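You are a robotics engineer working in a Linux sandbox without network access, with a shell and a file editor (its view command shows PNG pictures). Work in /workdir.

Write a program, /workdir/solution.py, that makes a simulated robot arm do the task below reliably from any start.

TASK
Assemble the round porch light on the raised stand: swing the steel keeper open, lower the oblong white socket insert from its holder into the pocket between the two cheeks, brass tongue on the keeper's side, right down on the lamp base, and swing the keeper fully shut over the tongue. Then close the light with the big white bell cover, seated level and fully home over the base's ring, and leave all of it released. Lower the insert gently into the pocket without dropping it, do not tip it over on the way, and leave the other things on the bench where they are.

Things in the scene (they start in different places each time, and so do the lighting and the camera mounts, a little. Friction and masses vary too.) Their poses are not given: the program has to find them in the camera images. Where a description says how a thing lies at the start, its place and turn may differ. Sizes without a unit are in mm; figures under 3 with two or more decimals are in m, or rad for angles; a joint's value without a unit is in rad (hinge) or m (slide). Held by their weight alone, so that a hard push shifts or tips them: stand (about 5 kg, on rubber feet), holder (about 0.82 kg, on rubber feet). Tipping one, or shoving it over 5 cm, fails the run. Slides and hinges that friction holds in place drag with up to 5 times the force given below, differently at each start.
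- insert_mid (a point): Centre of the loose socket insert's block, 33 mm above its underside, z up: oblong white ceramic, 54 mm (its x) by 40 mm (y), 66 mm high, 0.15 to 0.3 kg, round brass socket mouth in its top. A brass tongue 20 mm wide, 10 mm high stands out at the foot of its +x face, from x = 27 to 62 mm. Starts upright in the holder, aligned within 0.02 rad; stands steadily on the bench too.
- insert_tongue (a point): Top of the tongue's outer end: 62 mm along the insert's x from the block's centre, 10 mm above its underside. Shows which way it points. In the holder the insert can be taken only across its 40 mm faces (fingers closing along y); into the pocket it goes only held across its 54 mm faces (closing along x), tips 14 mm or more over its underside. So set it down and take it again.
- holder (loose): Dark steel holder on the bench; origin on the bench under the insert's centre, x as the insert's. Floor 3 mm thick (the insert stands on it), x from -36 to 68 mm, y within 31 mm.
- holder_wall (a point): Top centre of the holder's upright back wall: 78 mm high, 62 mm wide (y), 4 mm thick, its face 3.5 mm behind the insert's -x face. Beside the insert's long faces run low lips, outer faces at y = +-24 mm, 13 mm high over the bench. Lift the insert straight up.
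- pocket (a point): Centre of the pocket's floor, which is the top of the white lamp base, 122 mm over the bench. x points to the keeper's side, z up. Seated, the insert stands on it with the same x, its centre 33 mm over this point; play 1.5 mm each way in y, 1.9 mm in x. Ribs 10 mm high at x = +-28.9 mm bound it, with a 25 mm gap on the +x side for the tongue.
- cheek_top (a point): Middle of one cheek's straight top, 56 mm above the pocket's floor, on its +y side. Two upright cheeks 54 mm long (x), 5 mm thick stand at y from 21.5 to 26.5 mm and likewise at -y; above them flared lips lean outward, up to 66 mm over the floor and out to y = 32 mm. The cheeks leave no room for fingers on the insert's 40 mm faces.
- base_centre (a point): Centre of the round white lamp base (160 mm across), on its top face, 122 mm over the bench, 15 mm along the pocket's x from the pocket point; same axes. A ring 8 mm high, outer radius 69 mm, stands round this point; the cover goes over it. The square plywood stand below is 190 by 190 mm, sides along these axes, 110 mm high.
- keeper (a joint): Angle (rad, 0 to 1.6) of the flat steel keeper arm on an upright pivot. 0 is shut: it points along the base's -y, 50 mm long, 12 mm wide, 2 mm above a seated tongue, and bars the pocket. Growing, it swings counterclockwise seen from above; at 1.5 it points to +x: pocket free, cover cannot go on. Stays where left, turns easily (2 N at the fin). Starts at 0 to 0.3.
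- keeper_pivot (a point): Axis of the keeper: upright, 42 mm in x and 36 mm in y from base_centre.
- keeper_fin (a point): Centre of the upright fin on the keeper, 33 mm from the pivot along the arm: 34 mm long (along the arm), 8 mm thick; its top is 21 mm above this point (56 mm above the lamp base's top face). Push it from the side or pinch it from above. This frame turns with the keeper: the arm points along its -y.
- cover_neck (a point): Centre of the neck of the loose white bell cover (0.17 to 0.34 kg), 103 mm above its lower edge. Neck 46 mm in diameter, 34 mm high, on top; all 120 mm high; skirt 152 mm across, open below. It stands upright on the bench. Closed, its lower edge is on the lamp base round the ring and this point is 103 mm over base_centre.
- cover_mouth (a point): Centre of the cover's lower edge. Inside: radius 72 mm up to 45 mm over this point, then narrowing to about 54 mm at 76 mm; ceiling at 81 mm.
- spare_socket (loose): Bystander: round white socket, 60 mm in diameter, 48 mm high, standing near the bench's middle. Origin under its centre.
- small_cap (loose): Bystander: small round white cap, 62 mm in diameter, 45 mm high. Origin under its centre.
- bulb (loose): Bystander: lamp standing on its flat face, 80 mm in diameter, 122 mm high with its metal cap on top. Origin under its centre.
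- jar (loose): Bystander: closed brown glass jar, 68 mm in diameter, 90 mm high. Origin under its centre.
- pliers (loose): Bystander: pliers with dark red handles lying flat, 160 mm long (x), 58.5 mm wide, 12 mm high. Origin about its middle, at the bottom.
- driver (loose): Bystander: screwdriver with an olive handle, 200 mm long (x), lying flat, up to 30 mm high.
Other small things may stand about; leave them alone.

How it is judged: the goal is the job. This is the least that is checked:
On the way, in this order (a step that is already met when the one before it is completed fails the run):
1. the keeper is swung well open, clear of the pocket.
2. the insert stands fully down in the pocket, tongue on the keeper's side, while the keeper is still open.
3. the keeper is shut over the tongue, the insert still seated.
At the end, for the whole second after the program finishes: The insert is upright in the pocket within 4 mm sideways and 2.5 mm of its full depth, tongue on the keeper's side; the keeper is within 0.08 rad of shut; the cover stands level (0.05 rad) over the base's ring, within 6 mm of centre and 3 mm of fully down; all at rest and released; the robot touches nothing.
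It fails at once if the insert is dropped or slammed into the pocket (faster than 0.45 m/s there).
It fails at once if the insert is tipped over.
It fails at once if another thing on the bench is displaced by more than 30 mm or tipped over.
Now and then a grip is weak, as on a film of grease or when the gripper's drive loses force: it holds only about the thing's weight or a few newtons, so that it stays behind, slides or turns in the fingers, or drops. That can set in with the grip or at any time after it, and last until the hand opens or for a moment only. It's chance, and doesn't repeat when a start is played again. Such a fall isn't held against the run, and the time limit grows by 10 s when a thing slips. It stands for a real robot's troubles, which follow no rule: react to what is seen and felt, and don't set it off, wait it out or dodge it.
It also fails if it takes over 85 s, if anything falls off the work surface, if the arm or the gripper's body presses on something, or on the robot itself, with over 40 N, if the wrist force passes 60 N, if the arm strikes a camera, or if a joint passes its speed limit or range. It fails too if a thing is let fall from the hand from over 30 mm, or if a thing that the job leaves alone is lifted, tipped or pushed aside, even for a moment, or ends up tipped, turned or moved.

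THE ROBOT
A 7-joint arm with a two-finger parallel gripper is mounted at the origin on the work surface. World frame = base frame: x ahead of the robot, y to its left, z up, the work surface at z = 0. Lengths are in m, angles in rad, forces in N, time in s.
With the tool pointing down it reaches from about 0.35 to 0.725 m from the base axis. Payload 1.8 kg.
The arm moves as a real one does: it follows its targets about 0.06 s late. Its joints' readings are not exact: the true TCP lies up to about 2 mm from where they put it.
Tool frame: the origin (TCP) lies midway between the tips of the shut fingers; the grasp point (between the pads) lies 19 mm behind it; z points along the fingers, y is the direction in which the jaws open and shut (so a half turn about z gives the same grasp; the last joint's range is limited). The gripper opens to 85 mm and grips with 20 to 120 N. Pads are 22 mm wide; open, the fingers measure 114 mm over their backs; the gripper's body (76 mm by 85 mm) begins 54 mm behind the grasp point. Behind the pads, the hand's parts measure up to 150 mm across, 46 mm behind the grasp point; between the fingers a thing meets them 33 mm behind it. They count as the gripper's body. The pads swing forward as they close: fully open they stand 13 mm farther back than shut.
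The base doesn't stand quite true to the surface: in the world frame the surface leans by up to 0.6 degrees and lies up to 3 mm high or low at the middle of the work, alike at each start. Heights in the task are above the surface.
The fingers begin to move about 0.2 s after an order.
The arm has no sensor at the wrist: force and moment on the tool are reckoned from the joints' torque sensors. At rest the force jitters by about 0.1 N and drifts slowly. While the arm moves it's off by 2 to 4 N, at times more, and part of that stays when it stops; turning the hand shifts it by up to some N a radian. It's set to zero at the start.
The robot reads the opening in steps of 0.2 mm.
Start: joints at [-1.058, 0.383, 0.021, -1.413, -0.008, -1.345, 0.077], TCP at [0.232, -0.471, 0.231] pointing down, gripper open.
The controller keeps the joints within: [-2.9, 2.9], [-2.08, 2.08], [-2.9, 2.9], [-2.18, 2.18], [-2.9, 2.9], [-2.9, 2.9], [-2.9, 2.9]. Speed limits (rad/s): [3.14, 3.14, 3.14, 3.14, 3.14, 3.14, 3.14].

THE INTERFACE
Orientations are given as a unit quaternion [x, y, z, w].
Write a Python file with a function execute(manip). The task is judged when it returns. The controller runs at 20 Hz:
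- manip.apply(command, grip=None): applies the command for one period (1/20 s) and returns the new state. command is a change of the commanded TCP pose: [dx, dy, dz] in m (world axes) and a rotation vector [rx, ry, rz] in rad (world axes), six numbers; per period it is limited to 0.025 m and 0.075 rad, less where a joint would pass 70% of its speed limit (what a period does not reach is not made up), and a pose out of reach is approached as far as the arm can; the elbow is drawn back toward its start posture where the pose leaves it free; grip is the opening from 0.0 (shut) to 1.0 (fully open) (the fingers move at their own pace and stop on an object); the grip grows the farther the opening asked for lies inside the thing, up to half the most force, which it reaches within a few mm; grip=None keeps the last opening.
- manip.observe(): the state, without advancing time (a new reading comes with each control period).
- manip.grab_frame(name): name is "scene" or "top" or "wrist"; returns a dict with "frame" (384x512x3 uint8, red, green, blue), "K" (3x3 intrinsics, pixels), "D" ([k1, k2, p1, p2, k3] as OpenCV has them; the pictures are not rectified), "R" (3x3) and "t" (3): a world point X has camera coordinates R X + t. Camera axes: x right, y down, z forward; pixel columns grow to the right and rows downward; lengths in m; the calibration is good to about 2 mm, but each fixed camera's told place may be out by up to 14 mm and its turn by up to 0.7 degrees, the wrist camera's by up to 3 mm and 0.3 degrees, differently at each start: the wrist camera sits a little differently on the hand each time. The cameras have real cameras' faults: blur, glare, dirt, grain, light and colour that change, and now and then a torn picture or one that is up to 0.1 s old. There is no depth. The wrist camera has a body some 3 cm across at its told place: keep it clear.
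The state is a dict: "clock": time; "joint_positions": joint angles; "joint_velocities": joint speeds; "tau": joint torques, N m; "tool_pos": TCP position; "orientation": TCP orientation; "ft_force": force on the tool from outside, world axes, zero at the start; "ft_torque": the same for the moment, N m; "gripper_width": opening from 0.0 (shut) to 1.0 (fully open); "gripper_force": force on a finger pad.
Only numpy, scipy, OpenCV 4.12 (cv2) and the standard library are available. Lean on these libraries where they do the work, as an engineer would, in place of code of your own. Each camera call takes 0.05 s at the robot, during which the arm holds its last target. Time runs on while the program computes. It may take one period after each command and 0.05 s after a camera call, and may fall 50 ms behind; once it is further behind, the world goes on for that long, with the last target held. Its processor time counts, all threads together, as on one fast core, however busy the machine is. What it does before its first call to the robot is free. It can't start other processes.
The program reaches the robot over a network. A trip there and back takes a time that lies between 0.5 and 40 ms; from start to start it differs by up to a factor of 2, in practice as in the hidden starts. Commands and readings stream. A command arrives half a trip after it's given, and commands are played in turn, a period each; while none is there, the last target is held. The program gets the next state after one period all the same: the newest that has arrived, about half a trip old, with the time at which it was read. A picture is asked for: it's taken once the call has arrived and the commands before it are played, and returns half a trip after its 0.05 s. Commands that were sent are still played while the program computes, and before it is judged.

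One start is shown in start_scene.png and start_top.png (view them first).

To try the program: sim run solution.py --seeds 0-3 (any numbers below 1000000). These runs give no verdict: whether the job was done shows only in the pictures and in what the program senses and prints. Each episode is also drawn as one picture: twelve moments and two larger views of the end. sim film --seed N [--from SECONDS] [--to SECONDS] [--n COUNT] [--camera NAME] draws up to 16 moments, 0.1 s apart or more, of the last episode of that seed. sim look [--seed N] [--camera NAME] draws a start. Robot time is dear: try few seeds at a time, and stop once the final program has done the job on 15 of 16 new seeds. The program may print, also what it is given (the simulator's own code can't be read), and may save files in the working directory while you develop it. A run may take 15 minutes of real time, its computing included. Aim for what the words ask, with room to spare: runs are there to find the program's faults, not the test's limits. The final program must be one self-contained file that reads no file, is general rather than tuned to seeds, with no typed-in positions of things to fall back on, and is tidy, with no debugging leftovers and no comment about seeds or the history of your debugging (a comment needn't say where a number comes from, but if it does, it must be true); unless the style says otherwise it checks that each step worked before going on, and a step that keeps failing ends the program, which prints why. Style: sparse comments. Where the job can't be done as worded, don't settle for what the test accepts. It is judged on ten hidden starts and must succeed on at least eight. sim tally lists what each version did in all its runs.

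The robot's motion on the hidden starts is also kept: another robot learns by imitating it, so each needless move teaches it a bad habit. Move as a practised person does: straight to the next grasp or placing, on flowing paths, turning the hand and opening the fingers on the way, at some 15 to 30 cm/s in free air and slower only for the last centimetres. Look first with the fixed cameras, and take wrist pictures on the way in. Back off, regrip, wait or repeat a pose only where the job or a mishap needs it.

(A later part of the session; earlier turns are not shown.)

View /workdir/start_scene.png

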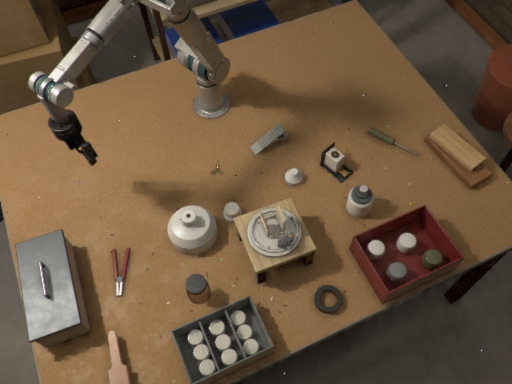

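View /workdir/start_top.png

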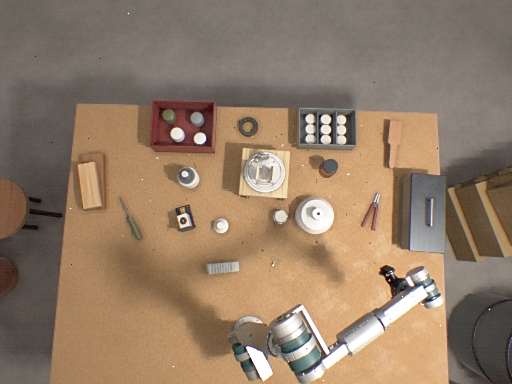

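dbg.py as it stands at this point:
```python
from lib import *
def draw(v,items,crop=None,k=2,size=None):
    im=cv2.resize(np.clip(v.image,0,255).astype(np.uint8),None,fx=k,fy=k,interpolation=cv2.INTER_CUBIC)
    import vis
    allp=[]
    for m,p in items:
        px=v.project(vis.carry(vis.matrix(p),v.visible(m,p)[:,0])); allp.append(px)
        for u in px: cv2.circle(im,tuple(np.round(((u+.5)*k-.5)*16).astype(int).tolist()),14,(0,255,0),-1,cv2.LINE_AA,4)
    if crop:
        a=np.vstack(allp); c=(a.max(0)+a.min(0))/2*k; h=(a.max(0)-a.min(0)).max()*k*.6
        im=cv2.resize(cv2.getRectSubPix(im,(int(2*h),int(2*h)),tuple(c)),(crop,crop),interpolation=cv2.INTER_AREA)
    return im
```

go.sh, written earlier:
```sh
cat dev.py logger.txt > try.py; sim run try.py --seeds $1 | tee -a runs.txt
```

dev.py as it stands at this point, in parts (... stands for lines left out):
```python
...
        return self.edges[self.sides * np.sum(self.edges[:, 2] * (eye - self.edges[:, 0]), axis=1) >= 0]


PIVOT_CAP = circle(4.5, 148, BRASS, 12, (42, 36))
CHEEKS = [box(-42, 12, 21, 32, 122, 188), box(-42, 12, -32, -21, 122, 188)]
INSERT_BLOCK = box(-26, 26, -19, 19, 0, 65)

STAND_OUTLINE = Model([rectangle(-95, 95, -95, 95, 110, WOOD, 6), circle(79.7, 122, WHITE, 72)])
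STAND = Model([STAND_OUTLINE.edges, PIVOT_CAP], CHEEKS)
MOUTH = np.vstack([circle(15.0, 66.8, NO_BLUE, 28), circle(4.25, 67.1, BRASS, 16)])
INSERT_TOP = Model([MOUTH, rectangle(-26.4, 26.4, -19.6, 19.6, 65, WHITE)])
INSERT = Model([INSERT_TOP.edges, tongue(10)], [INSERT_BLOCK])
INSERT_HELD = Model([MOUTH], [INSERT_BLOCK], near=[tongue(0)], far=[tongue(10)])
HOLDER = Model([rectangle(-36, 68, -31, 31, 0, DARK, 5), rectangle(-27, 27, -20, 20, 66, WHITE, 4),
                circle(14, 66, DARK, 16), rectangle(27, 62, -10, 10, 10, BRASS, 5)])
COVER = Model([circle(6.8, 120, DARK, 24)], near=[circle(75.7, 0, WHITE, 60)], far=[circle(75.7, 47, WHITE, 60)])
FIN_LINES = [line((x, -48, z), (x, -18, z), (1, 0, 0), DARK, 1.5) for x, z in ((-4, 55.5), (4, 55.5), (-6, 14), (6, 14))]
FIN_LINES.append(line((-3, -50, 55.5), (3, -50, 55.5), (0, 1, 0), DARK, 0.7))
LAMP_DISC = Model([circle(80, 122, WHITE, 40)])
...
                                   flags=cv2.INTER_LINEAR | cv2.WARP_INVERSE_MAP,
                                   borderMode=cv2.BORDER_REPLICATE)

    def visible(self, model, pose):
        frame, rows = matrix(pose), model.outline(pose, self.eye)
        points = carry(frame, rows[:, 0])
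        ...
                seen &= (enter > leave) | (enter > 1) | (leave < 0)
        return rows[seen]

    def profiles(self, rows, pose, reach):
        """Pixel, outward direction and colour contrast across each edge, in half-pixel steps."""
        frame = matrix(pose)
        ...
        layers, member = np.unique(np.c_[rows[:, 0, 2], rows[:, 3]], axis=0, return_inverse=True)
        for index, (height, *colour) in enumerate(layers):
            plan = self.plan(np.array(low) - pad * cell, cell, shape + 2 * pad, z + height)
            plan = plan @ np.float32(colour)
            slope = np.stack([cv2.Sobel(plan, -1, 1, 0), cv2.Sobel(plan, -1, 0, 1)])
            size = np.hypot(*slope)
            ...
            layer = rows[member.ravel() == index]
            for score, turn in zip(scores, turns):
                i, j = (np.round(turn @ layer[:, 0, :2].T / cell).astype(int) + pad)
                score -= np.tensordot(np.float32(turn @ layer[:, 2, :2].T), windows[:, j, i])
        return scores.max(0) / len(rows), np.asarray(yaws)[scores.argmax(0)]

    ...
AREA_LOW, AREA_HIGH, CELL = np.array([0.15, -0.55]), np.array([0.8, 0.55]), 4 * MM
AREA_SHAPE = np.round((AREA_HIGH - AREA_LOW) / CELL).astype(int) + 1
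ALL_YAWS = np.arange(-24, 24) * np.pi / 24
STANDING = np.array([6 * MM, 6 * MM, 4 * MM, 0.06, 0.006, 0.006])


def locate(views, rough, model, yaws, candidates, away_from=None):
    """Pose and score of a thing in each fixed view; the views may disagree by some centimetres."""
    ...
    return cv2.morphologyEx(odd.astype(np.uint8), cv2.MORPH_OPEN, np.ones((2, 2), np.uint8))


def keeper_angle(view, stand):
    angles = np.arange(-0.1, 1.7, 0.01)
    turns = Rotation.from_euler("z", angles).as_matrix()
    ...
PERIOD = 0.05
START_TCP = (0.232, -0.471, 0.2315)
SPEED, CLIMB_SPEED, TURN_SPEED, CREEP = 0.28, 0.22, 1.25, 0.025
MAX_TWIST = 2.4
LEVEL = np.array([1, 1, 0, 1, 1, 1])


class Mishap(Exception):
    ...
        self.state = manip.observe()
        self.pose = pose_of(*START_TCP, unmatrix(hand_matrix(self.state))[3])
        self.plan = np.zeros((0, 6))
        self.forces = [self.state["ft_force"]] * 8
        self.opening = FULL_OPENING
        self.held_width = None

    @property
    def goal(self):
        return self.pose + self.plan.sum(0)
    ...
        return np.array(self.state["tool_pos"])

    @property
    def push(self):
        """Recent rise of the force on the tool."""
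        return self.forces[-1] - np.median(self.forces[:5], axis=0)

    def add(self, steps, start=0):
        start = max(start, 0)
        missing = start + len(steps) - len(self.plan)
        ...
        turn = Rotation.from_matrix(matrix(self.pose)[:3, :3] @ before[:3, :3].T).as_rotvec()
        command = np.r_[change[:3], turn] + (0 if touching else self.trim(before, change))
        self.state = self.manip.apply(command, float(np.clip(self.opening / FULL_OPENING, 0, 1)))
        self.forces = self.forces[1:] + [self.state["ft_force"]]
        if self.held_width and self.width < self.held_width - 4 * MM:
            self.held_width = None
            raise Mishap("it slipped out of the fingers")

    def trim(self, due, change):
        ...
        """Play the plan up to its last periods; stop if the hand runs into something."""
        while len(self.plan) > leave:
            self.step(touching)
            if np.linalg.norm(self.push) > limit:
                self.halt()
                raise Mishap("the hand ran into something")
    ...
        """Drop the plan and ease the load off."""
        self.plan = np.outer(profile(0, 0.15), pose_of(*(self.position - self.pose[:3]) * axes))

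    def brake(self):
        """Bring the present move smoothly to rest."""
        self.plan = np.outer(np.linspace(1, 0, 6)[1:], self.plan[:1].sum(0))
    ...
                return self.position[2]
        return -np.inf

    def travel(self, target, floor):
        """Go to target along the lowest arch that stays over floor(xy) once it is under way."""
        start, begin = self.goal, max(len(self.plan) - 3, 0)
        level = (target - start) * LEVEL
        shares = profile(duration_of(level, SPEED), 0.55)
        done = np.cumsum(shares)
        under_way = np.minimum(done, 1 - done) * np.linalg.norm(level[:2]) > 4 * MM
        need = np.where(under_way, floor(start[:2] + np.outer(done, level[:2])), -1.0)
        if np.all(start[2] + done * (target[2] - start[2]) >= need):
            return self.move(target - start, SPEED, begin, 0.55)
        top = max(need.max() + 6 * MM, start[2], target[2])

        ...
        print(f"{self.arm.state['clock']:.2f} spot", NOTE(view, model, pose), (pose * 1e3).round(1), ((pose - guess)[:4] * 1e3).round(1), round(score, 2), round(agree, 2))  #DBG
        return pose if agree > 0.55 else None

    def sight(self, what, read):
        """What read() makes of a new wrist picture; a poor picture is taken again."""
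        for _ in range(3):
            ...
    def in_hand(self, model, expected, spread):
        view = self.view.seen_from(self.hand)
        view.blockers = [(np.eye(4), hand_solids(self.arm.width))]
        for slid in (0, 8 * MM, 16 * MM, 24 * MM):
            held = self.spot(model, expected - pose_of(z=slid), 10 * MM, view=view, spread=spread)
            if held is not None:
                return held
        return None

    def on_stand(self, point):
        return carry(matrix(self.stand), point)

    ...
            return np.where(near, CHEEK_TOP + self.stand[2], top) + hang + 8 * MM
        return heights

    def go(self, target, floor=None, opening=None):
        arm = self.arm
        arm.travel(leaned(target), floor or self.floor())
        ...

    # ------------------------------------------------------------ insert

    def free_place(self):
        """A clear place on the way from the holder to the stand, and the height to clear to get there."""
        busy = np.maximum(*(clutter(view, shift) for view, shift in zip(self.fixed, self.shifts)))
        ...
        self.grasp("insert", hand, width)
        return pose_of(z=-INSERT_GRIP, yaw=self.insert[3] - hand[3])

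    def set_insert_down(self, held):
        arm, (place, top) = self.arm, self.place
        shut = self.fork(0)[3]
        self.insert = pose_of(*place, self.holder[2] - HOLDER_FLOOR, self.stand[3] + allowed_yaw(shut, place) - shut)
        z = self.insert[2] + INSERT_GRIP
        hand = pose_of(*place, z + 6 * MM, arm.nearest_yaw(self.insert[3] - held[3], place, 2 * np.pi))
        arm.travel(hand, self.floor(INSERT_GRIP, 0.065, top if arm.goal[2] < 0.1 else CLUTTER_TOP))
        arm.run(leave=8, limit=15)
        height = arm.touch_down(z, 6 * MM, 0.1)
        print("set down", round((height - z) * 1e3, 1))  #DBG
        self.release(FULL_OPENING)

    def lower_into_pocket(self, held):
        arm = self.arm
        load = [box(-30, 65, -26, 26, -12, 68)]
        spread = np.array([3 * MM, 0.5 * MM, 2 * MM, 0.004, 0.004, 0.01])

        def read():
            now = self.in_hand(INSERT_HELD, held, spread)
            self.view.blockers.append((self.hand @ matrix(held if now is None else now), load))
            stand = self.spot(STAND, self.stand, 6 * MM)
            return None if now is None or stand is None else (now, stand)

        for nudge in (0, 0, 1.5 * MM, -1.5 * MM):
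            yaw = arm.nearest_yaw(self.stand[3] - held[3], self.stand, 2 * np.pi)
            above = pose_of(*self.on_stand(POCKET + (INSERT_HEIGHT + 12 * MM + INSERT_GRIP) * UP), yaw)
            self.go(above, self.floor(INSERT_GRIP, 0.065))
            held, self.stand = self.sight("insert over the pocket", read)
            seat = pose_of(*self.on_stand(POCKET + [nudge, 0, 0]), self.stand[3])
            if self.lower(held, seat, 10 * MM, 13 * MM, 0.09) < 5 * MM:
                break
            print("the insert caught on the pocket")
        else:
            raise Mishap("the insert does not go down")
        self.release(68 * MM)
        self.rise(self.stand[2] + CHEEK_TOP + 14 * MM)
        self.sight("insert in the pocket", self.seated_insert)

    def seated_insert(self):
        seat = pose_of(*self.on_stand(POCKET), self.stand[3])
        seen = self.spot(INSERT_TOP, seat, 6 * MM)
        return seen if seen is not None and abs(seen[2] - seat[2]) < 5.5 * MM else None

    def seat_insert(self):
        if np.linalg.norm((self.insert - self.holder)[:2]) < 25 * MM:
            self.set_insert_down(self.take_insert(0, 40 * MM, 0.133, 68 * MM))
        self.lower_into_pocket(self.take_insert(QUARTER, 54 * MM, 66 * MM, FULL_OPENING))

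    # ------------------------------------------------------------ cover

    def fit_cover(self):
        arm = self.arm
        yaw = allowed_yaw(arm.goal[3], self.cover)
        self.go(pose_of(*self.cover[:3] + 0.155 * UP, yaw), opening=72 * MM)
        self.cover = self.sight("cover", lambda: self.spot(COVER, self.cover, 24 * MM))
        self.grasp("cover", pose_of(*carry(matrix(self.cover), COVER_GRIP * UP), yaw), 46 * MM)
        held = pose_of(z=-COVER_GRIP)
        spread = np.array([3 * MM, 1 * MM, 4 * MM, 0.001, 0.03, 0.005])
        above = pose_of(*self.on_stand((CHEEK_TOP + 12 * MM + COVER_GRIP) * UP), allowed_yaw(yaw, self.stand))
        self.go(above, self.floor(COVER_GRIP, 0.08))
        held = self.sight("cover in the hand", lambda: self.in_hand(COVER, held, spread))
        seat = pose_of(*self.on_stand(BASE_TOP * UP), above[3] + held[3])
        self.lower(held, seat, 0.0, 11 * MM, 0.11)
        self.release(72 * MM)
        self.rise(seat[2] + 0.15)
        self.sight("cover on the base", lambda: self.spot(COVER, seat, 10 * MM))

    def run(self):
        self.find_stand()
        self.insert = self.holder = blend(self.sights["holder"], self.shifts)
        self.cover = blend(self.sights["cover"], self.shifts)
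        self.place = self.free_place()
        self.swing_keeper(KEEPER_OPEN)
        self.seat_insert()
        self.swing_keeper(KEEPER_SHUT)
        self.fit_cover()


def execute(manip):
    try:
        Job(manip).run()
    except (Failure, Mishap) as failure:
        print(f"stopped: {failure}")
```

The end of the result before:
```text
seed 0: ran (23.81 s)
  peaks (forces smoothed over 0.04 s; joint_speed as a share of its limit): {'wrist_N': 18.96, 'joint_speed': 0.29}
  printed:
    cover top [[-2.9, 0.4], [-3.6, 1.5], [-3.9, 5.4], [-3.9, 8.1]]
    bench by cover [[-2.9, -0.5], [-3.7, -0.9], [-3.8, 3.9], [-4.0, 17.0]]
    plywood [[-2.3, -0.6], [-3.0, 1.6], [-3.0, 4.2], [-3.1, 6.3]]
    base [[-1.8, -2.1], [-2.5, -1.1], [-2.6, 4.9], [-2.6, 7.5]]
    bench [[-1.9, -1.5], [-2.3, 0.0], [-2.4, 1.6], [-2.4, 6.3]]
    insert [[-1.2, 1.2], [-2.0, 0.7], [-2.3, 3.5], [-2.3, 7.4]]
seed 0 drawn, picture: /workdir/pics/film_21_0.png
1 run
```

```bash
cd /workdir; python3 - <<'E'
s=open('dev.py').read()
def R(a,b):
    global s
    assert a in s,a
    s=s.replace(a,b)
R("rectangle(-95, 95, -95, 95, 110, WOOD, 6), circle(79.7, 122, WHITE, 72)","rectangle(-94.7, 94.7, -94.7, 94.7, 108.5, WOOD, 6), circle(79.6, 120.3, WHITE, 72)")
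R("circle(4.5, 148, BRASS","circle(4.5, 146, BRASS")
R("circle(15.0, 66.8","circle(15.1, 66.8"); R("rectangle(-26.4, 26.4, -19.6, 19.6, 65","rectangle(-26.5, 26.5, -19.7, 19.7, 65")
R("near=[circle(75.7, 0, WHITE, 60)], far=[circle(75.7, 47, WHITE, 60)]","near=[circle(75.7, 0, WHITE, 60)], far=[circle(76.1, 48.5, WHITE, 60)]")
R("plan = plan @ np.float32(colour)","plan = cv2.transform(plan, np.float32([colour]))")
R("np.tensordot(np.float32(turn @ layer[:, 2, :2].T), windows[:, j, i])","np.einsum(\"an,anyx->yx\", np.float32(turn @ layer[:, 2, :2].T), windows[:, j, i])")
open('dev.py','w').write(s)
E
cat > t9.py <<'E'
from dbg import *
import dev,sys,glob
from dev import *
sys.modules['vis']=dev
np.set_printoptions(precision=2,suppress=True,linewidth=170)
I=[]
for fn in sorted(glob.glob('d/r_*.pkl')):
    log,fr,notes=pickle.load(open(fn,'rb'))
    for i,name,pose,T,bl in notes:
        if not name.startswith('STAND') or len(bl)>1: continue
        v=View.of(fr[i]); v=View(v.image,v.K,T,bl); s,q=v.fit(STAND,pose,STANDING)
        a=keeper_angle(v,s)
        c=v.project(carry(matrix(s),carry(matrix(pose_of(*PIVOT,.75)),[0,-.022,.04])))
        k=4; im=cv2.resize(cv2.getRectSubPix(v.image,(130,130),tuple(c)),None,fx=k,fy=k,interpolation=cv2.INTER_CUBIC); im=np.clip(im*230/np.percentile(im,97),0,255).astype(np.uint8)
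        for u in v.project(carry(matrix(s)@matrix(pose_of(*PIVOT,a)),np.vstack(FIN_LINES)[::2,0])): cv2.circle(im,np.round((u-c+65)*k-.5).astype(int).tolist(),1,(0,255,0),-1)
        cv2.putText(im,'%s %.2f z%.1f'%(fn[4:8],a,s[2]*1e3),(5,20),0,.7,(255,0,0),2); I.append(cv2.resize(im,(380,380),interpolation=cv2.INTER_AREA))
save('m.png',grid(I[-25:],5))
E
python3 t9.py
```

View /workdir/m.png

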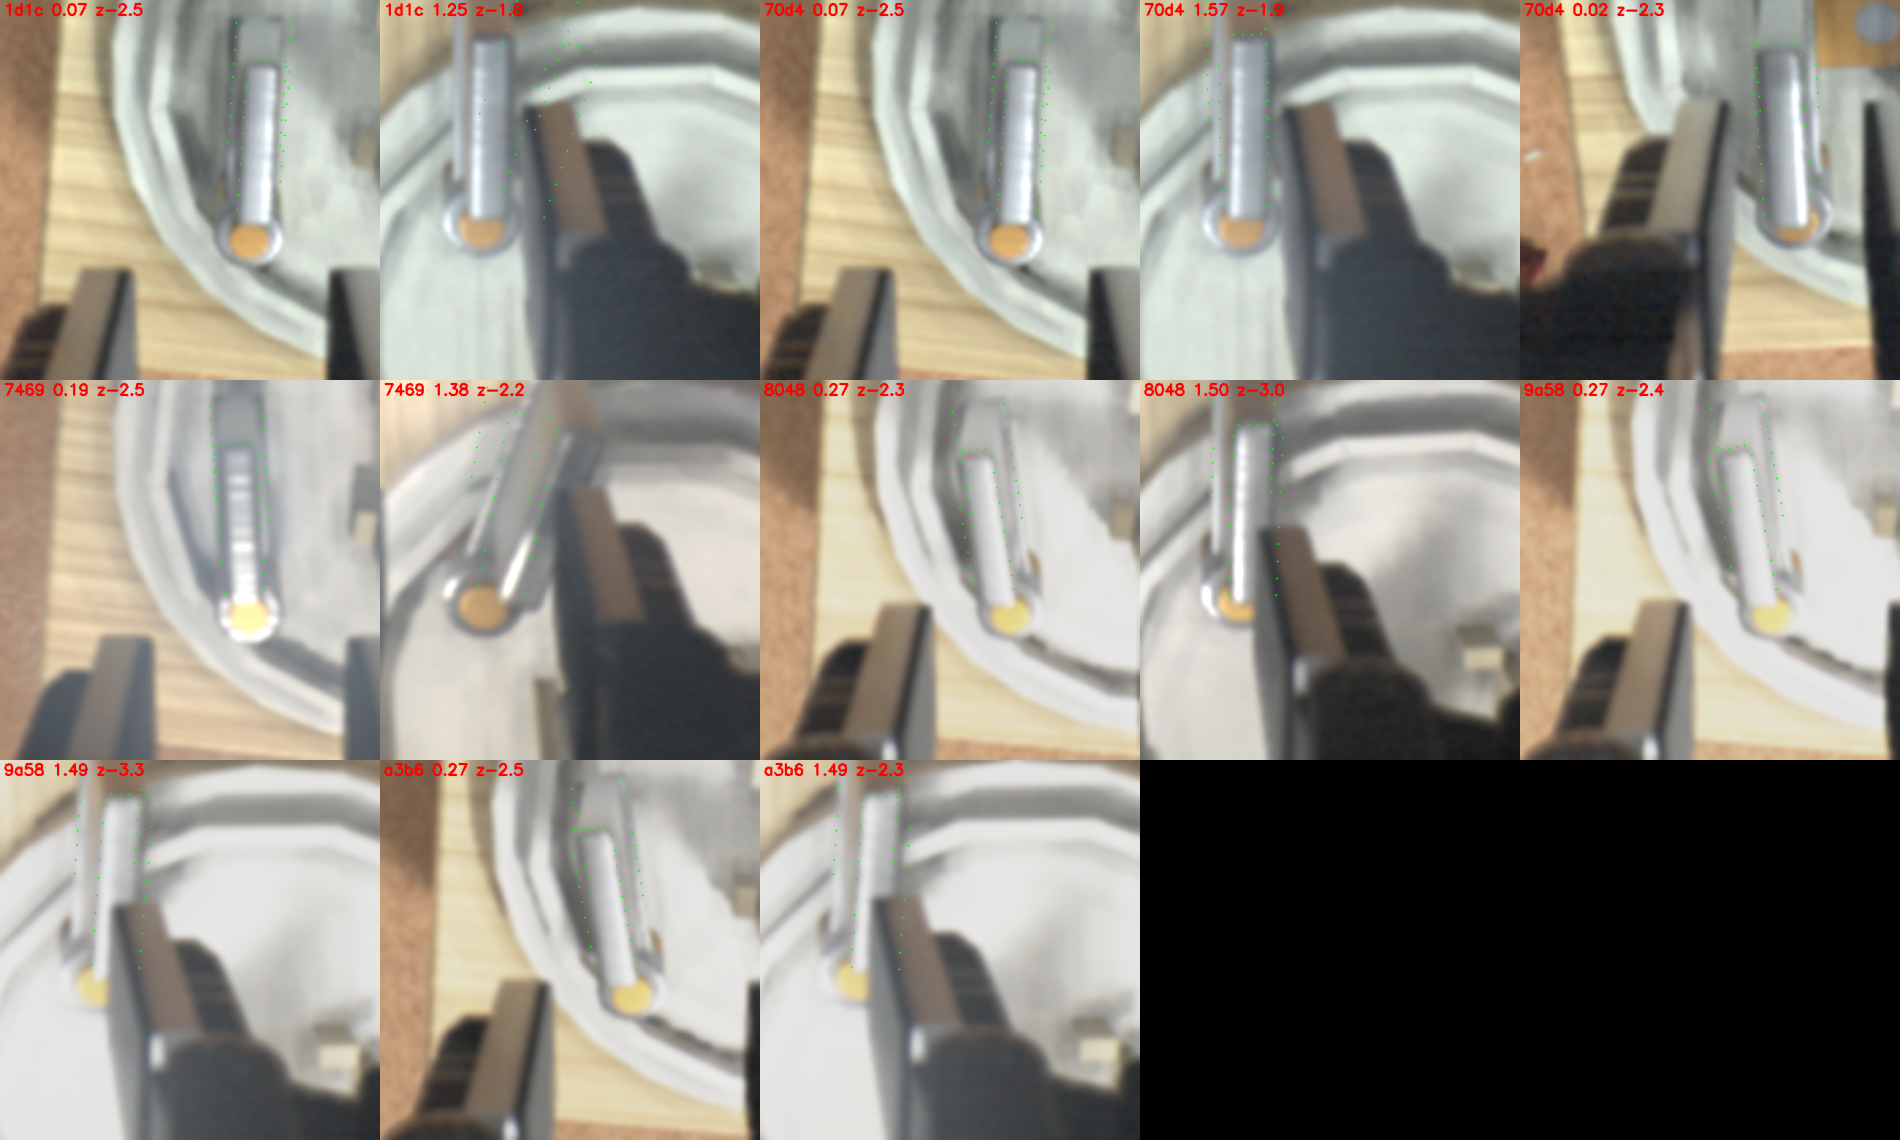

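```bash
cd /workdir; python3 - <<'E'
s=open('dev.py').read()
def R(a,b):
    global s
    assert a in s,a
    s=s.replace(a,b)
def B(a,b,new):
    global s
    i=s.index(a);j=s.index(b,i);s=s[:i]+new+s[j:]
B("    def visible(self","    def profiles",'''    def sees(self, points, blockers=()):
        pixels = self.project(points)
        seen = np.all((pixels > 6) & (pixels < np.array(self.image.shape[1::-1]) - 7), axis=1)
        for frame, solids in [*blockers, *self.blockers]:
            inverse = np.linalg.inv(frame)
            eye = carry(inverse, self.eye)
            rays = carry(inverse, points) - eye + 1e-9
            for solid in solids:
                hits = (solid[:, None] - eye) / rays
                enter, leave = hits.min(0).max(1), hits.max(0).min(1)
                seen &= (enter > leave) | (enter > 1) | (leave < 0)
        return seen

    def visible(self, model, pose):
        frame, rows = matrix(pose), model.outline(pose, self.eye)
        return rows[self.sees(carry(frame, rows[:, 0]), [(frame, model.solids)])]

''')
B("FIN_LINES = ","LAMP_DISC",'''KEEPER_LINES = [line((x, -48, z), (x, -18, z), (1, 0, 0), DARK, 2)
                for x, z in ((-3.7, 55.5), (3.7, 55.5), (-6, 14), (6, 14))]
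KEEPER_LINES += [line((-3, -50, z), (3, -50, z), (0, 1, 0), DARK, 1) for z in (55.5, 13)]
''')
B("def keeper_angle","# ------",'''def keeper_angle(view, stand, expected):
    """The angle at which the keeper's edges show best; the expected one wins a close call."""
    angles = np.arange(-0.06, 1.66, 0.01)
    turns = Rotation.from_euler("z", angles).as_matrix().transpose(0, 2, 1)
    scores = np.zeros(len(angles))
    for rows in KEEPER_LINES:
        inside, outside = (carry(matrix(stand), (rows[:, 0] + d * rows[:, 2]) @ turns + PIVOT)
                           for d in (-0.7 * MM, 0.7 * MM))
        step = view.sample(view.project(outside)) - view.sample(view.project(inside))
        step /= np.linalg.norm(step, axis=2, keepdims=True) + 12
        step *= view.sees(inside.reshape(-1, 3)).reshape(len(angles), -1, 1)
        scores += np.linalg.norm(step.mean(1), axis=1)
    print("   fin", round(angles[scores.argmax()], 2), round(scores.max(), 2), round(scores[np.abs(angles - angles[scores.argmax()]) > 0.1].max(), 2), "expected", round(expected, 2))  #DBG
    return angles[np.argmax(scores * (1 + 0.35 * np.exp(-((angles - expected) / 0.15) ** 2)))]


''')
R('''self.forces = [self.state["ft_force"]] * 8''','''self.loads = [self.load] * 8''')
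R('''self.forces = self.forces[1:] + [self.state["ft_force"]]''','''self.loads = self.loads[1:] + [self.load]''')
R('''    @property
    def push(self):
        """Recent rise of the force on the tool."""
        return self.forces[-1] - np.median(self.forces[:5], axis=0)
''','''    @property
    def load(self):
        return np.r_[self.state["ft_force"], self.state["ft_torque"]]

    @property
    def push(self):
        """Recent rise of the force and moment on the tool."""
        return self.loads[-1] - np.median(self.loads[:5], axis=0)
''')
R("np.linalg.norm(self.push) > limit","np.linalg.norm(self.push[:3]) > limit")
B("    def brake(","    def travel(",'''    def touch_down(self, z, speed, narrows=(), tolerance=0.0):
        """Sink toward height z until the load is borne, creeping through the narrows above it.

        Just over a narrow the hand waits for its sway to die down. Returns the height
        of the touch over z, or -inf if nothing was felt.
        """
        rate, patience = 0.0, 20
        while self.goal[2] > z - 9 * MM:
            over = self.goal[2] - z
            ahead = min([max(over - 4 * MM, 0)] + [max(abs(over - n) - 3 * MM, 0) for n in narrows])
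            wanted = min(speed, CREEP + 5 * ahead)
            off = np.linalg.norm(self.position[:2] - self.goal[:2])
            if patience and off > tolerance and any(0.5 * MM < over - n < 5 * MM for n in narrows):
                wanted, patience = 0.0, patience - 1
            rate = min(wanted, rate + 0.02) if self.plan[:1, 2].sum() > -CREEP * PERIOD / 2 else 0.0
            self.add(pose_of(z=-rate * PERIOD)[None])
            self.step(touching=True)
            if self.push[2] > (5 if ahead < 3 * MM else 9):
                self.halt((0, 0, 1))
                return self.position[2] - z
        return -np.inf

''')
R('''def travel(self, target, floor):''','''def travel(self, target, floor, ramp=0.6):''')
R("SPEED), 0.55)","SPEED), ramp)");R("SPEED, begin, 0.55)","SPEED, begin, ramp)")
B("    def spot(","    def sight(",'''    def spot(self, model, guess, reach, turn=0.0, view=None, spread=STANDING, heights=(0,)):
        """Pose of a thing near the guess in the last wrist picture, or None."""
        view = view or self.view
        yaws = guess[3] + np.arange(-turn, turn + 0.01, 0.05)
        rough, score = max((view.find(model, guess + pose_of(z=z), reach, yaws, 2 * MM) for z in heights),
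                           key=lambda found: found[1])
        pose, agree = view.fit(model, rough, spread)
        print(f"{self.arm.state['clock']:.2f} spot", NOTE(view, model, pose), (pose * 1e3).round(1), ((pose - guess)[:4] * 1e3).round(1), round(score, 2), round(agree, 2))  #DBG
        return pose if score + agree > 0.95 else None

''')
B("        for slid in","    def on_stand",'''        return self.spot(model, expected, 14 * MM, 0, view, spread, np.arange(-25, 6, 5) * MM)

''')
s=s[:s.index("    def go(self")]+'''    def go(self, target, floor=None, opening=None, ramp=0.6):
        arm = self.arm
        arm.travel(leaned(target), floor or self.floor(), ramp)
        arm.run(leave=len(arm.plan) * 2 // 3)
        arm.opening = opening or arm.opening
        arm.run(leave=1)

    def rise(self, z):
        self.arm.then(pose_of(z=max(z - self.arm.goal[2], 0)), CLIMB_SPEED)
        self.arm.run(leave=1, limit=np.inf)

    def retry(self, name, attempt, recover):
        """Run a step; after a mishap, recover() prepares the next try or reports the step done."""
        for tries_left in reversed(range(TRIES)):
            try:
                if tries_left < TRIES - 1 and recover():
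                    return
                return attempt()
            except Mishap as mishap:
                print(f"{name}: {mishap}")
                self.arm.run(limit=np.inf)
                if not tries_left:
                    raise Failure(f"{name} keeps failing: {mishap}")

    def grasp(self, what, hand, width):
        arm = self.arm
        change = hand - arm.goal
        arm.move(change * LEVEL, 0.12)
        arm.move(pose_of(z=change[2]), 0.16, start=len(arm.plan) - 11)
        arm.run(leave=3, limit=15)
        arm.opening = width - 10 * MM
        arm.run(limit=15)
        widths = []

        def closed():
            widths.append(arm.width)
            return arm.state["gripper_force"] > 25 or len(widths) > 6 and np.ptp(widths[-3:]) < 0.3 * MM

        arm.wait(closed, 1.2)
        print("grasp", what, round(arm.width * 1e3, 1), round(arm.state["gripper_force"]), ((arm.position - hand[:3]) * 1e3).round(1))  #DBG
        if abs(arm.width - width) > 4 * MM:
            raise Mishap(f"the fingers missed the {what}")
        arm.held_width = arm.width

    def release(self, opening):
        arm = self.arm
        width, arm.held_width, arm.opening = arm.width, None, opening
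        arm.wait(lambda: arm.width > width + 3 * MM, 1.0)

    def lower(self, held, seat, narrows, tolerance, dodge):
        """Bring the held thing down on its seat. Where it catches, the wrist moment tells on
        which side, and the hand lifts a little and shifts by dodge toward that side."""
        arm = self.arm
        hand = pose_of(yaw=arm.goal[3] + wrap(seat[3] - held[3] - arm.goal[3]))
        if np.hypot(*held[4:]) > 0.04:
            hand[4:] = unmatrix(matrix(pose_of(yaw=seat[3])) @ np.linalg.inv(matrix(held)))[4:]
        hand[:3] = seat[:3] - carry(matrix(hand), held[:3])
        arm.move((hand - arm.goal) * LEVEL, 0.1)
        arm.run(leave=10)
        for _ in range(TRIES):
            short = arm.touch_down(hand[2], 0.11, narrows, tolerance)
            moment = arm.push[3:] - np.cross((held[2] - SENSOR_HEIGHT) * UP, arm.push[:3])
            print("lower short", round(short * 1e3, 1), ((arm.position - hand[:3]) * 1e3).round(1), arm.push.round(2), (np.cross(UP, moment) / arm.push[2] * 1e3).round())  #DBG
            if short < min(narrows) / 2:
                return
            print("it caught on the way down")
            arm.then(pose_of(z=6 * MM), CLIMB_SPEED, ramp=0.2)
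            arm.then(pose_of(*dodge * unit(np.cross(UP, moment))[:2]), ramp=0.2)
            arm.run(limit=np.inf, touching=True)
            arm.loads = [arm.load] * 8
        raise Mishap("it does not go down")

    def find_lost(self, what, rough, model, turn):
        """Look for a thing that is not where it was meant to be: under the hand, then all over the bench."""
        arm, yaws = self.arm, ALL_YAWS if turn else [0]
        self.rise(max(self.floor()(arm.goal[None, :2])[0] + 0.03, self.look_height))
        levels = [self.stand[2], self.stand[2] + BASE_TOP, self.stand[2] + BASE_TOP + 8 * MM]
        for _ in range(3):
            self.look()
            found, _ = max((self.view.find(model, pose_of(*arm.goal[:2], z), 0.1, yaws, 3 * MM) for z in levels),
                           key=lambda found: found[1])
            found = self.spot(model, found, 6 * MM, turn, spread=ASKEW)
            if found is not None:
                return found
            found = blend(locate(self.fixed_views(), rough, model, yaws, 5), self.shifts)
            if not 0.33 < np.hypot(*found[:2]) < 0.73:
                break
            self.go(pose_of(*found[:2], self.look_height, allowed_yaw(arm.goal[3], found)))
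        raise Failure(f"the {what} is not standing upright anywhere within reach")

    # ------------------------------------------------------------ stand and keeper

    def fork(self, angle, slack=0.0, z=FORK_HEIGHT):
        """Hand pose astride the fin, moved by slack toward the side to which it opens."""
        point = carry(matrix(pose_of(*PIVOT[:2], z, angle)), [slack, -FORK_RADIUS, 0])
        flip = np.pi * np.round((bearing(self.stand) - self.stand[3] + QUARTER - KEEPER_OPEN / 2) / np.pi)
        return leaned(pose_of(*self.on_stand(point), self.stand[3] + angle - QUARTER + flip))

    def find_stand(self):
        self.go(self.fork(0.15, z=0.23), opening=28 * MM)
        self.stand = self.sight("stand", lambda: self.spot(STAND_OUTLINE, self.stand, 36 * MM, 0.1))
        turns = [self.stand + pose_of(yaw=k * QUARTER) for k in (0, 1, -1, 2)]
        brass = [(self.view.profiles(PIVOT_CAP, turn, 2)[2] @ BRASS).max(1).mean() for turn in turns]
        if max(brass) > 2 * brass[0] + 5:
            self.stand = self.view.fit(STAND, turns[np.argmax(brass)], STANDING)[0]
        self.keeper = np.clip(keeper_angle(self.view, self.stand, 0.15), 0.0, 0.3)
        centre = self.on_stand(BASE_TOP * UP)
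        self.shifts = [pose_of(*(centre - pose[:3])[:2]) * (score > 0.33) for pose, score in self.sights["stand"]]

    def swing_keeper(self, to, gap, leaving_gap):
        """Straddle the fin, lead it round its pivot with one pad, and rise off it."""
        arm, start, side = self.arm, self.keeper, np.sign(to - 0.8)
        slack = side * (gap - FIN_THICKNESS) / 2
        arm.travel(self.fork(start, z=CHEEK_TOP + 10 * MM), self.floor())
        arm.run(leave=len(arm.plan) * 2 // 3)
        arm.opening = (28 if start > 0.5 or side > 0 else 20) * MM
        arm.then(self.fork(start) - arm.goal, 0.12, overlap=6)
        arm.run(leave=3, limit=15)
        arm.opening = gap

        # The arm is soft: it is led ahead of the arc by as much as the keeper's friction holds it back.
        done = np.r_[np.cumsum(profile(abs(to - start) / TURN_SPEED)), np.ones(30)]
        lead = lag = 0.0
        for share in done:
            angle = start + share * (to - start)
            due = self.fork(angle, min(3 * share, 1) * slack)
            along = side * unit((self.fork(angle, MM) - self.fork(angle))[:3])
            arm.add((due + pose_of(*lead * along) - arm.goal)[None])
            arm.step(touching=True)
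            lag = (due[:3] - arm.position) @ along
            lead = np.clip(lead + np.clip(0.15 * (lag - 1.0 * MM), -MM, MM), 0, 30 * MM)
            if share > 0.999 and lag < 1.5 * MM or arm.state["gripper_force"] > 10:
                break
        print("swing lag", round(lag * 1e3, 1), "lead", round(lead * 1e3, 1), round(arm.state["gripper_force"], 1))  #DBG
        self.keeper = angle - side * lag / FORK_RADIUS
        arm.opening = leaving_gap
        arm.move((self.fork(self.keeper) - arm.goal) * [1, 1, 0, 0, 0, 0], ramp=0.2)
        arm.move(pose_of(z=CHEEK_TOP + 16 * MM - FORK_HEIGHT), CLIMB_SPEED, start=1)
        arm.run(leave=1, touching=True)
        seen = self.sight("stand", lambda: self.spot(STAND, self.stand, 6 * MM))
        self.keeper = keeper_angle(self.view, seen, self.keeper)
        print("keeper", round(self.keeper, 2))  #DBG

    def open_keeper(self):
        self.swing_keeper(KEEPER_OPEN, 20 * MM, 68 * MM)
        if self.keeper < 1.35:
            raise Mishap(f"the keeper stands at {self.keeper:.2f} rad")

    def shut_keeper(self):
        self.swing_keeper(KEEPER_SHUT, 14 * MM, 20 * MM)
        if self.keeper > 0.055:
            raise Mishap(f"the keeper stands at {self.keeper:.2f} rad")

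    def leave_keeper(self):
        self.rise(self.stand[2] + CHEEK_TOP + 30 * MM)
        seen = self.sight("stand", lambda: self.spot(STAND, self.stand, 20 * MM, 0.1))
        self.stand, self.keeper = seen, keeper_angle(self.view, seen, self.keeper)

    # ------------------------------------------------------------ insert

'''+s[s.index("    def free_place"):s.index("    def set_insert_down")]+'''    def set_insert_down(self, held):
        arm, (place, top) = self.arm, self.place
        shut = self.fork(0)[3]
        self.insert = pose_of(*place, self.holder[2] - HOLDER_FLOOR, self.stand[3] + allowed_yaw(shut, place) - shut)
        z = self.insert[2] - held[2]
        hand = pose_of(*place, z + 6 * MM, arm.nearest_yaw(self.insert[3] - held[3], place, 2 * np.pi))
        arm.travel(hand, self.floor(-held[2], 0.065, top))
        arm.run(leave=8, limit=np.inf if len(arm.plan) < 8 else 15)
        height = arm.touch_down(z, CREEP)
        print("set down", round(height * 1e3, 1))  #DBG
        self.release(FULL_OPENING)

    def lower_into_pocket(self, held):
        arm = self.arm
        spread = np.array([3 * MM, 0.5 * MM, 3 * MM, 0.004, 0.004, 0.01])

        def read():
            now = self.in_hand(INSERT_HELD, held, spread)
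            if now is None:
                return None
            self.view.blockers.append((self.hand @ matrix(now), [box(-30, 65, -23, 23, -2, 68)]))
            stand = self.spot(STAND, self.stand, 6 * MM)
            return None if stand is None else (now, stand)

        self.held = held
        yaw = arm.nearest_yaw(self.stand[3] - held[3], self.stand, 2 * np.pi)
        above = pose_of(*self.on_stand(POCKET + (INSERT_HEIGHT + 10 * MM + INSERT_GRIP) * UP), yaw)
        self.go(above, self.floor(INSERT_GRIP, 0.065), ramp=0.9)
        self.held, self.stand = self.sight("insert over the pocket", read)
        self.lower(self.held, self.pocket(), (56 * MM, 10 * MM), 0.9 * MM, -1.6 * MM)
        self.release(68 * MM)
        self.rise(self.stand[2] + CHEEK_TOP + 14 * MM)
        self.insert = self.sight("insert", lambda: self.spot(INSERT_HELD, self.pocket(), 8 * MM, heights=(0, 10 * MM)))
        if not self.insert_seated():
            raise Mishap("the insert is not fully down")

    def pocket(self):
        return pose_of(*self.on_stand(POCKET), self.stand[3])

    def insert_seated(self):
        off = self.insert - self.pocket()
        return np.hypot(*off[:2]) < 6 * MM and off[2] < 5 * MM and abs(wrap(off[3])) < 0.2

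    def seat_insert(self):
        if np.linalg.norm((self.insert - self.holder)[:2]) < 25 * MM:
            self.held = self.take_insert(0, 40 * MM, 0.133, 68 * MM)
            self.set_insert_down(self.held)
        self.lower_into_pocket(self.take_insert(QUARTER, 54 * MM, 66 * MM, FULL_OPENING))

    def recover_insert(self):
        if self.arm.held_width:
            self.rise(self.arm.goal[2] + 10 * MM)
            self.set_insert_down(self.held)
        else:
            self.release(FULL_OPENING if self.arm.goal[2] > 0.2 else 68 * MM)
            self.look_height = 0.17
            self.insert = self.find_lost("insert", INSERT_MOUTH, INSERT, 0.1)
        return self.insert_seated()

    # ------------------------------------------------------------ cover

    def fit_cover(self):
        arm = self.arm
        yaw = allowed_yaw(arm.goal[3], self.cover)
        self.go(pose_of(*self.cover[:3] + 0.155 * UP, yaw), opening=72 * MM)
        self.cover = self.sight("cover", lambda: self.spot(COVER, self.cover, 24 * MM))
        self.grasp("cover", pose_of(*carry(matrix(self.cover), COVER_GRIP * UP), yaw), 46 * MM)
        spread = np.array([3 * MM, 1 * MM, 4 * MM, 0.001, 0.02, 0.005])
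        above = pose_of(*self.on_stand((CHEEK_TOP + 12 * MM + COVER_GRIP) * UP), allowed_yaw(yaw, self.stand))
        self.go(above, self.floor(COVER_GRIP, 0.08), ramp=0.9)
        held = self.sight("cover in the hand", lambda: self.in_hand(COVER, pose_of(z=-COVER_GRIP), spread))
        seat = pose_of(*self.on_stand(BASE_TOP * UP), above[3] + held[3])
        self.lower(held, seat, (8 * MM,), 1.5 * MM, 2.5 * MM)
        self.release(72 * MM)
        self.rise(seat[2] + 0.15)
        self.cover = self.sight("cover", lambda: self.spot(COVER, seat, 12 * MM, spread=ASKEW))
        if not self.cover_seated():
            raise Mishap("the cover is not fully home")

    def cover_seated(self):
        off = self.cover[:3] - self.on_stand(BASE_TOP * UP)
        return np.hypot(*off[:2]) < 5 * MM and off[2] < 4.5 * MM and np.hypot(*self.cover[4:]) < 0.04

    def recover_cover(self):
        arm = self.arm
        if arm.held_width:
            self.rise(self.stand[2] + CHEEK_TOP + 12 * MM + COVER_GRIP)
            self.go(pose_of(*self.cover[:3] + 0.12 * UP, allowed_yaw(arm.goal[3], self.cover)), self.floor(0.11, 0.08))
            arm.touch_down(self.cover[2] + COVER_GRIP, 0.05)
        self.release(72 * MM)
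        self.look_height = 0.29 if np.linalg.norm((arm.goal - self.stand)[:2]) < 0.2 else 0.22
        self.cover = self.find_lost("cover", COVER, COVER, 0)
        return self.cover_seated()

    def run(self):
        self.retry("finding the stand", self.find_stand, lambda: None)
        self.insert = self.holder = blend(self.sights["holder"], self.shifts)
        self.cover = blend(self.sights["cover"], self.shifts)
        self.place = self.free_place()
        self.retry("opening the keeper", self.open_keeper, self.leave_keeper)
        self.retry("seating the insert", self.seat_insert, self.recover_insert)
        self.retry("shutting the keeper", self.shut_keeper, self.leave_keeper)
        self.retry("fitting the cover", self.fit_cover, self.recover_cover)


def execute(manip):
    try:
        Job(manip).run()
        print("done: insert seated, keeper shut, cover home")
    except Failure as failure:
        print(f"stopped: {failure}")
'''
R("MAX_TWIST = 2.4\n","MAX_TWIST = 2.4\nSENSOR_HEIGHT = 0.16\n")
R("STANDING = np.array([6 * MM, 6 * MM, 4 * MM, 0.06, 0.006, 0.006])\n","STANDING = np.array([6 * MM, 6 * MM, 4 * MM, 0.06, 0.006, 0.006])\nASKEW = np.array([6 * MM, 6 * MM, 6 * MM, 0.06, 0.03, 0.03])\n")
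R('''            self.held_width = None
            raise Mishap("it slipped''','''            self.held_width = None
            self.plan = np.outer(np.linspace(1, 0, 7)[1:], change)
            raise Mishap("it slipped''')
R("arm.run(leave=8, limit=np.inf if len(arm.plan) < 8 else 15)","arm.run(leave=8, limit=15)")
open('dev.py','w').write(s)
E
sed -i 's/keeper_angle(v,s)/keeper_angle(v,s,9)/; s/FIN_LINES/KEEPER_LINES/' t9.py; python3 t9.py;  sh go.sh 0,2,3
```

```text
   fin 0.07 3.16 2.27 expected 9
   fin 1.52 2.77 2.18 expected 9
   fin 0.07 3.23 2.31 expected 9
   fin 1.53 2.9 2.03 expected 9
   fin 0.02 3.86 1.82 expected 9
   fin 0.17 3.05 2.34 expected 9
   fin 1.39 2.15 2.02 expected 9
   fin 0.23 3.62 2.39 expected 9
   fin 1.5 3.05 2.12 expected 9
   fin 0.22 3.37 2.16 expected 9
   fin 1.5 2.95 2.07 expected 9
   fin 0.24 3.35 2.28 expected 9
   fin 1.49 2.5 2.31 expected 9
seed 0: ran (34.32 s, 1.28 s of it while the program computed)
  peaks (forces smoothed over 0.04 s; joint_speed as a share of its limit): {'wrist_N': 10.56, 'joint_speed': 0.55}
  printed:
    pads [-1.2 -2.1  1.3  1.   0.   0.2] 0.9864864864864865 [ 75.3  -0.5 143.7]
    4.05 spot STAND_OUTLINE [ 619.8  -70.5   -2.6 -296.7   -5.9   10.6] [ 5.2  0.1 -2.6 30.6] 0.56 0.89
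       fin 0.24 3.72 2.39 expected 0.15
    place [0.622 0.142] 0.07995039 False
    swing lag 1.3 lead 16.5 1.8
    7.01 spot STAND [ 618.8  -69.4   -2.6 -292.4   -2.3    6.1] [-1.1  1.1  0.   4.3] 0.45 0.75
       fin 1.6 3.63 2.66 expected 1.5
    keeper 1.56
    8.88 spot INSERT [ 530.6  247.     0.5 -106.6   -7.3    5.9] [-1.8 -2.3  0.5 24.3] 0.73 0.97
    grasp insert 39.2 63 [-0.8 -0.7 -0.6]
    set down -0.6
    14.23 spot INSERT [ 622.2  141.7   -1.4 -294.    -1.6   -0.1] [ 0.2 -0.3  1.   2.6] 0.71 0.89
    grasp insert 53.0 66 [-0.5 -0.7 -2.7]
    17.24 spot INSERT_HELD [  -1.5    0.   -24.8 1571.2   -2.4   13. ] [-1.5  0.   3.2  0.4] 0.65 0.88
    17.24 spot STAND [ 618.9  -71.8   -2.8 -292.7   -1.9    2. ] [-0.9 -1.4 -0.2  4. ] 0.49 0.79
    lower short 1.4 [0.4 0.1 1.4] [-1.37  1.7   6.38  0.3   0.45 -0.01] [-31.  -2.   0.]
    20.06 spot INSERT_HELD [ 604.7  -68.3  120.4 -297.9    2.1    0.3] [ 0.4 -0.6  1.2 -5.2] 0.7 0.76
    swing lag 0.2 lead 7.6 5.2
    24.18 spot STAND [ 619.3  -71.3   -2.5 -292.5   -5.7    3.7] [0.3 0.6 0.3 0.2] 0.59 0.77
       fin 0.02 3.16 1.91 expected -0.03
    keeper 0.01
    25.78 spot COVER [ 445.  -276.4   -2.2    0.1   -7.7    6.9] [ 1.1 -0.9 -2.2  0.1] 0.86 0.9
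    grasp cover 44.1 64 [ 0.5 -0.5 -0.4]
    29.19 spot COVER [  0.    0.8 -91.9  -0.    9.4   7.3] [ 0.   0.8  0.1 -0. ] 0.59 0.76
    lower short 9.1 [ 0.4 -1.   9.1] [ 1.57 -0.47  6.67  0.17 -0.05  0.02] [-52.  44.   0.]
    it caught on the way down
    lower short 8.6 [0.5 3.8 8.6] [ 1.13  1.77  6.38  0.11  0.17 -0.03] [-71. -53.   0.]
    it caught on the way down
    lower short 2.1 [-2.2  0.1  2.1] [ 0.65  0.71  6.14  0.13  0.18 -0.05] [-57.  -7.   0.]
    32.96 spot COVER [  618.5   -70.7   120.5 -1902.2    19.      7.3] [-0.1  1.3  1.3 -0.1] 0.71 0.77
    done: insert seated, keeper shut, cover home
    LOG 9487
seed 2: ran (34.35 s, 0.94 s of it while the program computed)
  peaks (forces smoothed over 0.04 s; joint_speed as a share of its limit): {'wrist_N': 18.78, 'joint_speed': 0.45}
  printed:
    pads [-1.8 -1.7 -0.1 -1.4  0.  -0.1] 1.0 [ 75.3  -0.6 143.7]
    3.81 spot STAND_OUTLINE [ 630.3  -51.4   -2.4 -247.6   -2.8    2.4] [-0.7 -6.8 -2.4 14.2] 0.64 0.78
       fin 0.17 2.95 2.31 expected 0.15
    place [ 0.37  -0.206] 0.079938 False
    swing lag 1.5 lead 24.6 2.9
    7.77 spot STAND [ 631.1  -51.1   -2.7 -246.7   -4.4   -0.7] [ 0.7  0.4 -0.3  0.8] 0.44 0.86
       fin 1.51 2.8 2.47 expected 1.5
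    keeper 1.51
    9.38 spot INSERT [ 518.4 -245.8    0.1 -146.9   -8.4    5.7] [  0.5  -0.7   0.1 -16. ] 0.73 0.91
    grasp insert 39.2 64 [-0.2 -0.1  0.1]
    set down -0.9
    14.84 spot INSERT [ 369.2 -206.8   -3.2 -245.6    4.4    4.7] [-0.8 -0.8 -0.3  2. ] 0.71 0.8
    grasp insert 53.0 62 [-0.4 -0.4 -0.9]
    18.10 spot INSERT_HELD [  -0.6   -0.2  -26.5 1571.1    4.6   11.9] [-0.6 -0.2  1.5  0.3] 0.64 0.8
    18.10 spot STAND [ 630.4  -51.5   -2.8 -251.3   -3.     5.2] [ 0.  -0.1 -0.4 -3.7] 0.48 0.68
    lower short 1.5 [ 0.5 -0.3  1.5] [ 0.56  0.61  7.96  0.23  0.06 -0.04] [-21.  15.   0.]
    21.11 spot INSERT_HELD [ 615.8  -48.8  120.3 -254.4    6.6    2.6] [ 0.4 -0.5  1.2 -3.1] 0.7 0.81
    swing lag 0.6 lead 10.2 8.6
    25.22 spot STAND [ 630.1  -51.6   -2.4 -250.3   -2.2    2.4] [-0.2 -0.1  0.4  1. ] 0.59 0.75
       fin 0.03 2.89 2.28 expected -0.02
    keeper -0.01
    27.12 spot COVER [529.8 283.1  -2.4  -0.1  -4.2   8.9] [ 1.  -2.6 -2.4 -0.1] 0.83 1.0
    grasp cover 44.3 63 [ 0.4 -0.6  0.2]
    30.78 spot COVER [ -0.6   0.2 -91.2  -0.    9.6   0.2] [-0.6  0.2  0.8 -0. ] 0.55 0.79
    lower short 1.6 [ 0.1 -0.4  1.6] [-1.35  0.8   7.5   0.19  0.47 -0.  ] [-18.  -2.   0.]
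    32.99 spot COVER [  630.5   -52.    120.6 -1862.1    11.3     1.8] [ 0.6 -0.   1.4 -0. ] 0.7 0.79
    done: insert seated, keeper shut, cover home
    LOG fc36
seed 3: ran (33.44 s, 0.82 s of it while the program computed)
  peaks (forces smoothed over 0.04 s; joint_speed as a share of its limit): {'wrist_N': 14.14, 'joint_speed': 0.55}
  printed:
    pads [ 0.7 -0.9  1.8  0.6 -0.   0.1] 0.9864864864864865 [ 75.3  -0.3 143.7]
    3.79 spot STAND_OUTLINE [625.9  -6.1  -2.7  48.6  -9.1   2.9] [ -0.9   8.4  -2.7 -16.9] 0.54 0.87
       fin 0.11 2.66 2.63 expected 0.15
    place [0.522 0.23 ] 0.07590079 False
    swing lag -0.3 lead 19.8 2.8
    6.80 spot STAND [625.1  -5.5  -3.   46.5  -4.5   3.3] [-0.8  0.6 -0.2 -2.1] 0.41 0.87
       fin 1.56 4.18 2.25 expected 1.55
    keeper 1.56
    8.82 spot INSERT [413.4 313.4  -1.6 268.5  -7.6   5.3] [ 0.6  2.8 -1.6  6.7] 0.71 1.0
    grasp insert 39.2 63 [-0.5 -0.9 -0.7]
    set down -0.6
    14.18 spot INSERT [522.9 230.1  -2.3  54.   -4.5   4.3] [0.9 0.1 2.3 5.4] 0.7 0.79
    grasp insert 53.0 66 [ 0.1 -1.5 -2.3]
    17.33 spot INSERT_HELD [  -1.9    0.2  -25.  1572.2   -6.    13.6] [-1.9  0.2  3.   1.4] 0.63 0.83
    17.33 spot STAND [625.2  -7.2  -3.1  49.2  -2.2  -0.7] [-0.7 -1.1 -0.4  0.7] 0.47 0.83
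    lower short 1.4 [ 0.5 -0.   1.4] [0.75 0.06 7.17 0.08 0.05 0.  ] [-27.   9.   0.]
    20.19 spot INSERT_HELD [610.4  -8.4 119.7  66.3  -4.   -0.5] [ 0.5 -0.6  0.8 17. ] 0.67 0.89
    swing lag 0.3 lead 9.0 6.9
    24.30 spot STAND [625.7  -6.7  -2.6  46.8  -9.9   1.3] [ 0.5  0.5  0.5 -2.4] 0.54 0.78
       fin -0.02 3.39 2.26 expected -0.03
    keeper -0.02
    26.21 spot COVER [ 398.9 -266.    -3.3   -0.1   -6.9    7.9] [-0.7  0.5 -3.3 -0.1] 0.8 1.0
    grasp cover 44.3 63 [ 0.6 -0.4 -0.6]
    29.87 spot COVER [  0.1   0.8 -91.4  -0.    5.4   7.6] [ 0.1  0.8  0.6 -0. ] 0.57 0.84
    lower short 1.4 [ 0.5 -0.2  1.4] [ 0.48  0.09  6.27  0.19  0.17 -0.04] [-47.  27.   0.]
    32.08 spot COVER [  625.2    -6.1   120.1 -1560.2    13.8     6.9] [0.4 1.  1.2 0. ] 0.78 0.83
    done: insert seated, keeper shut, cover home
    LOG 09ff
seed 0 drawn, picture: /workdir/pics/film_24_0.png
seed 2 drawn, picture: /workdir/pics/film_24_2.png
seed 3 drawn, picture: /workdir/pics/film_24_3.png
3 run
```

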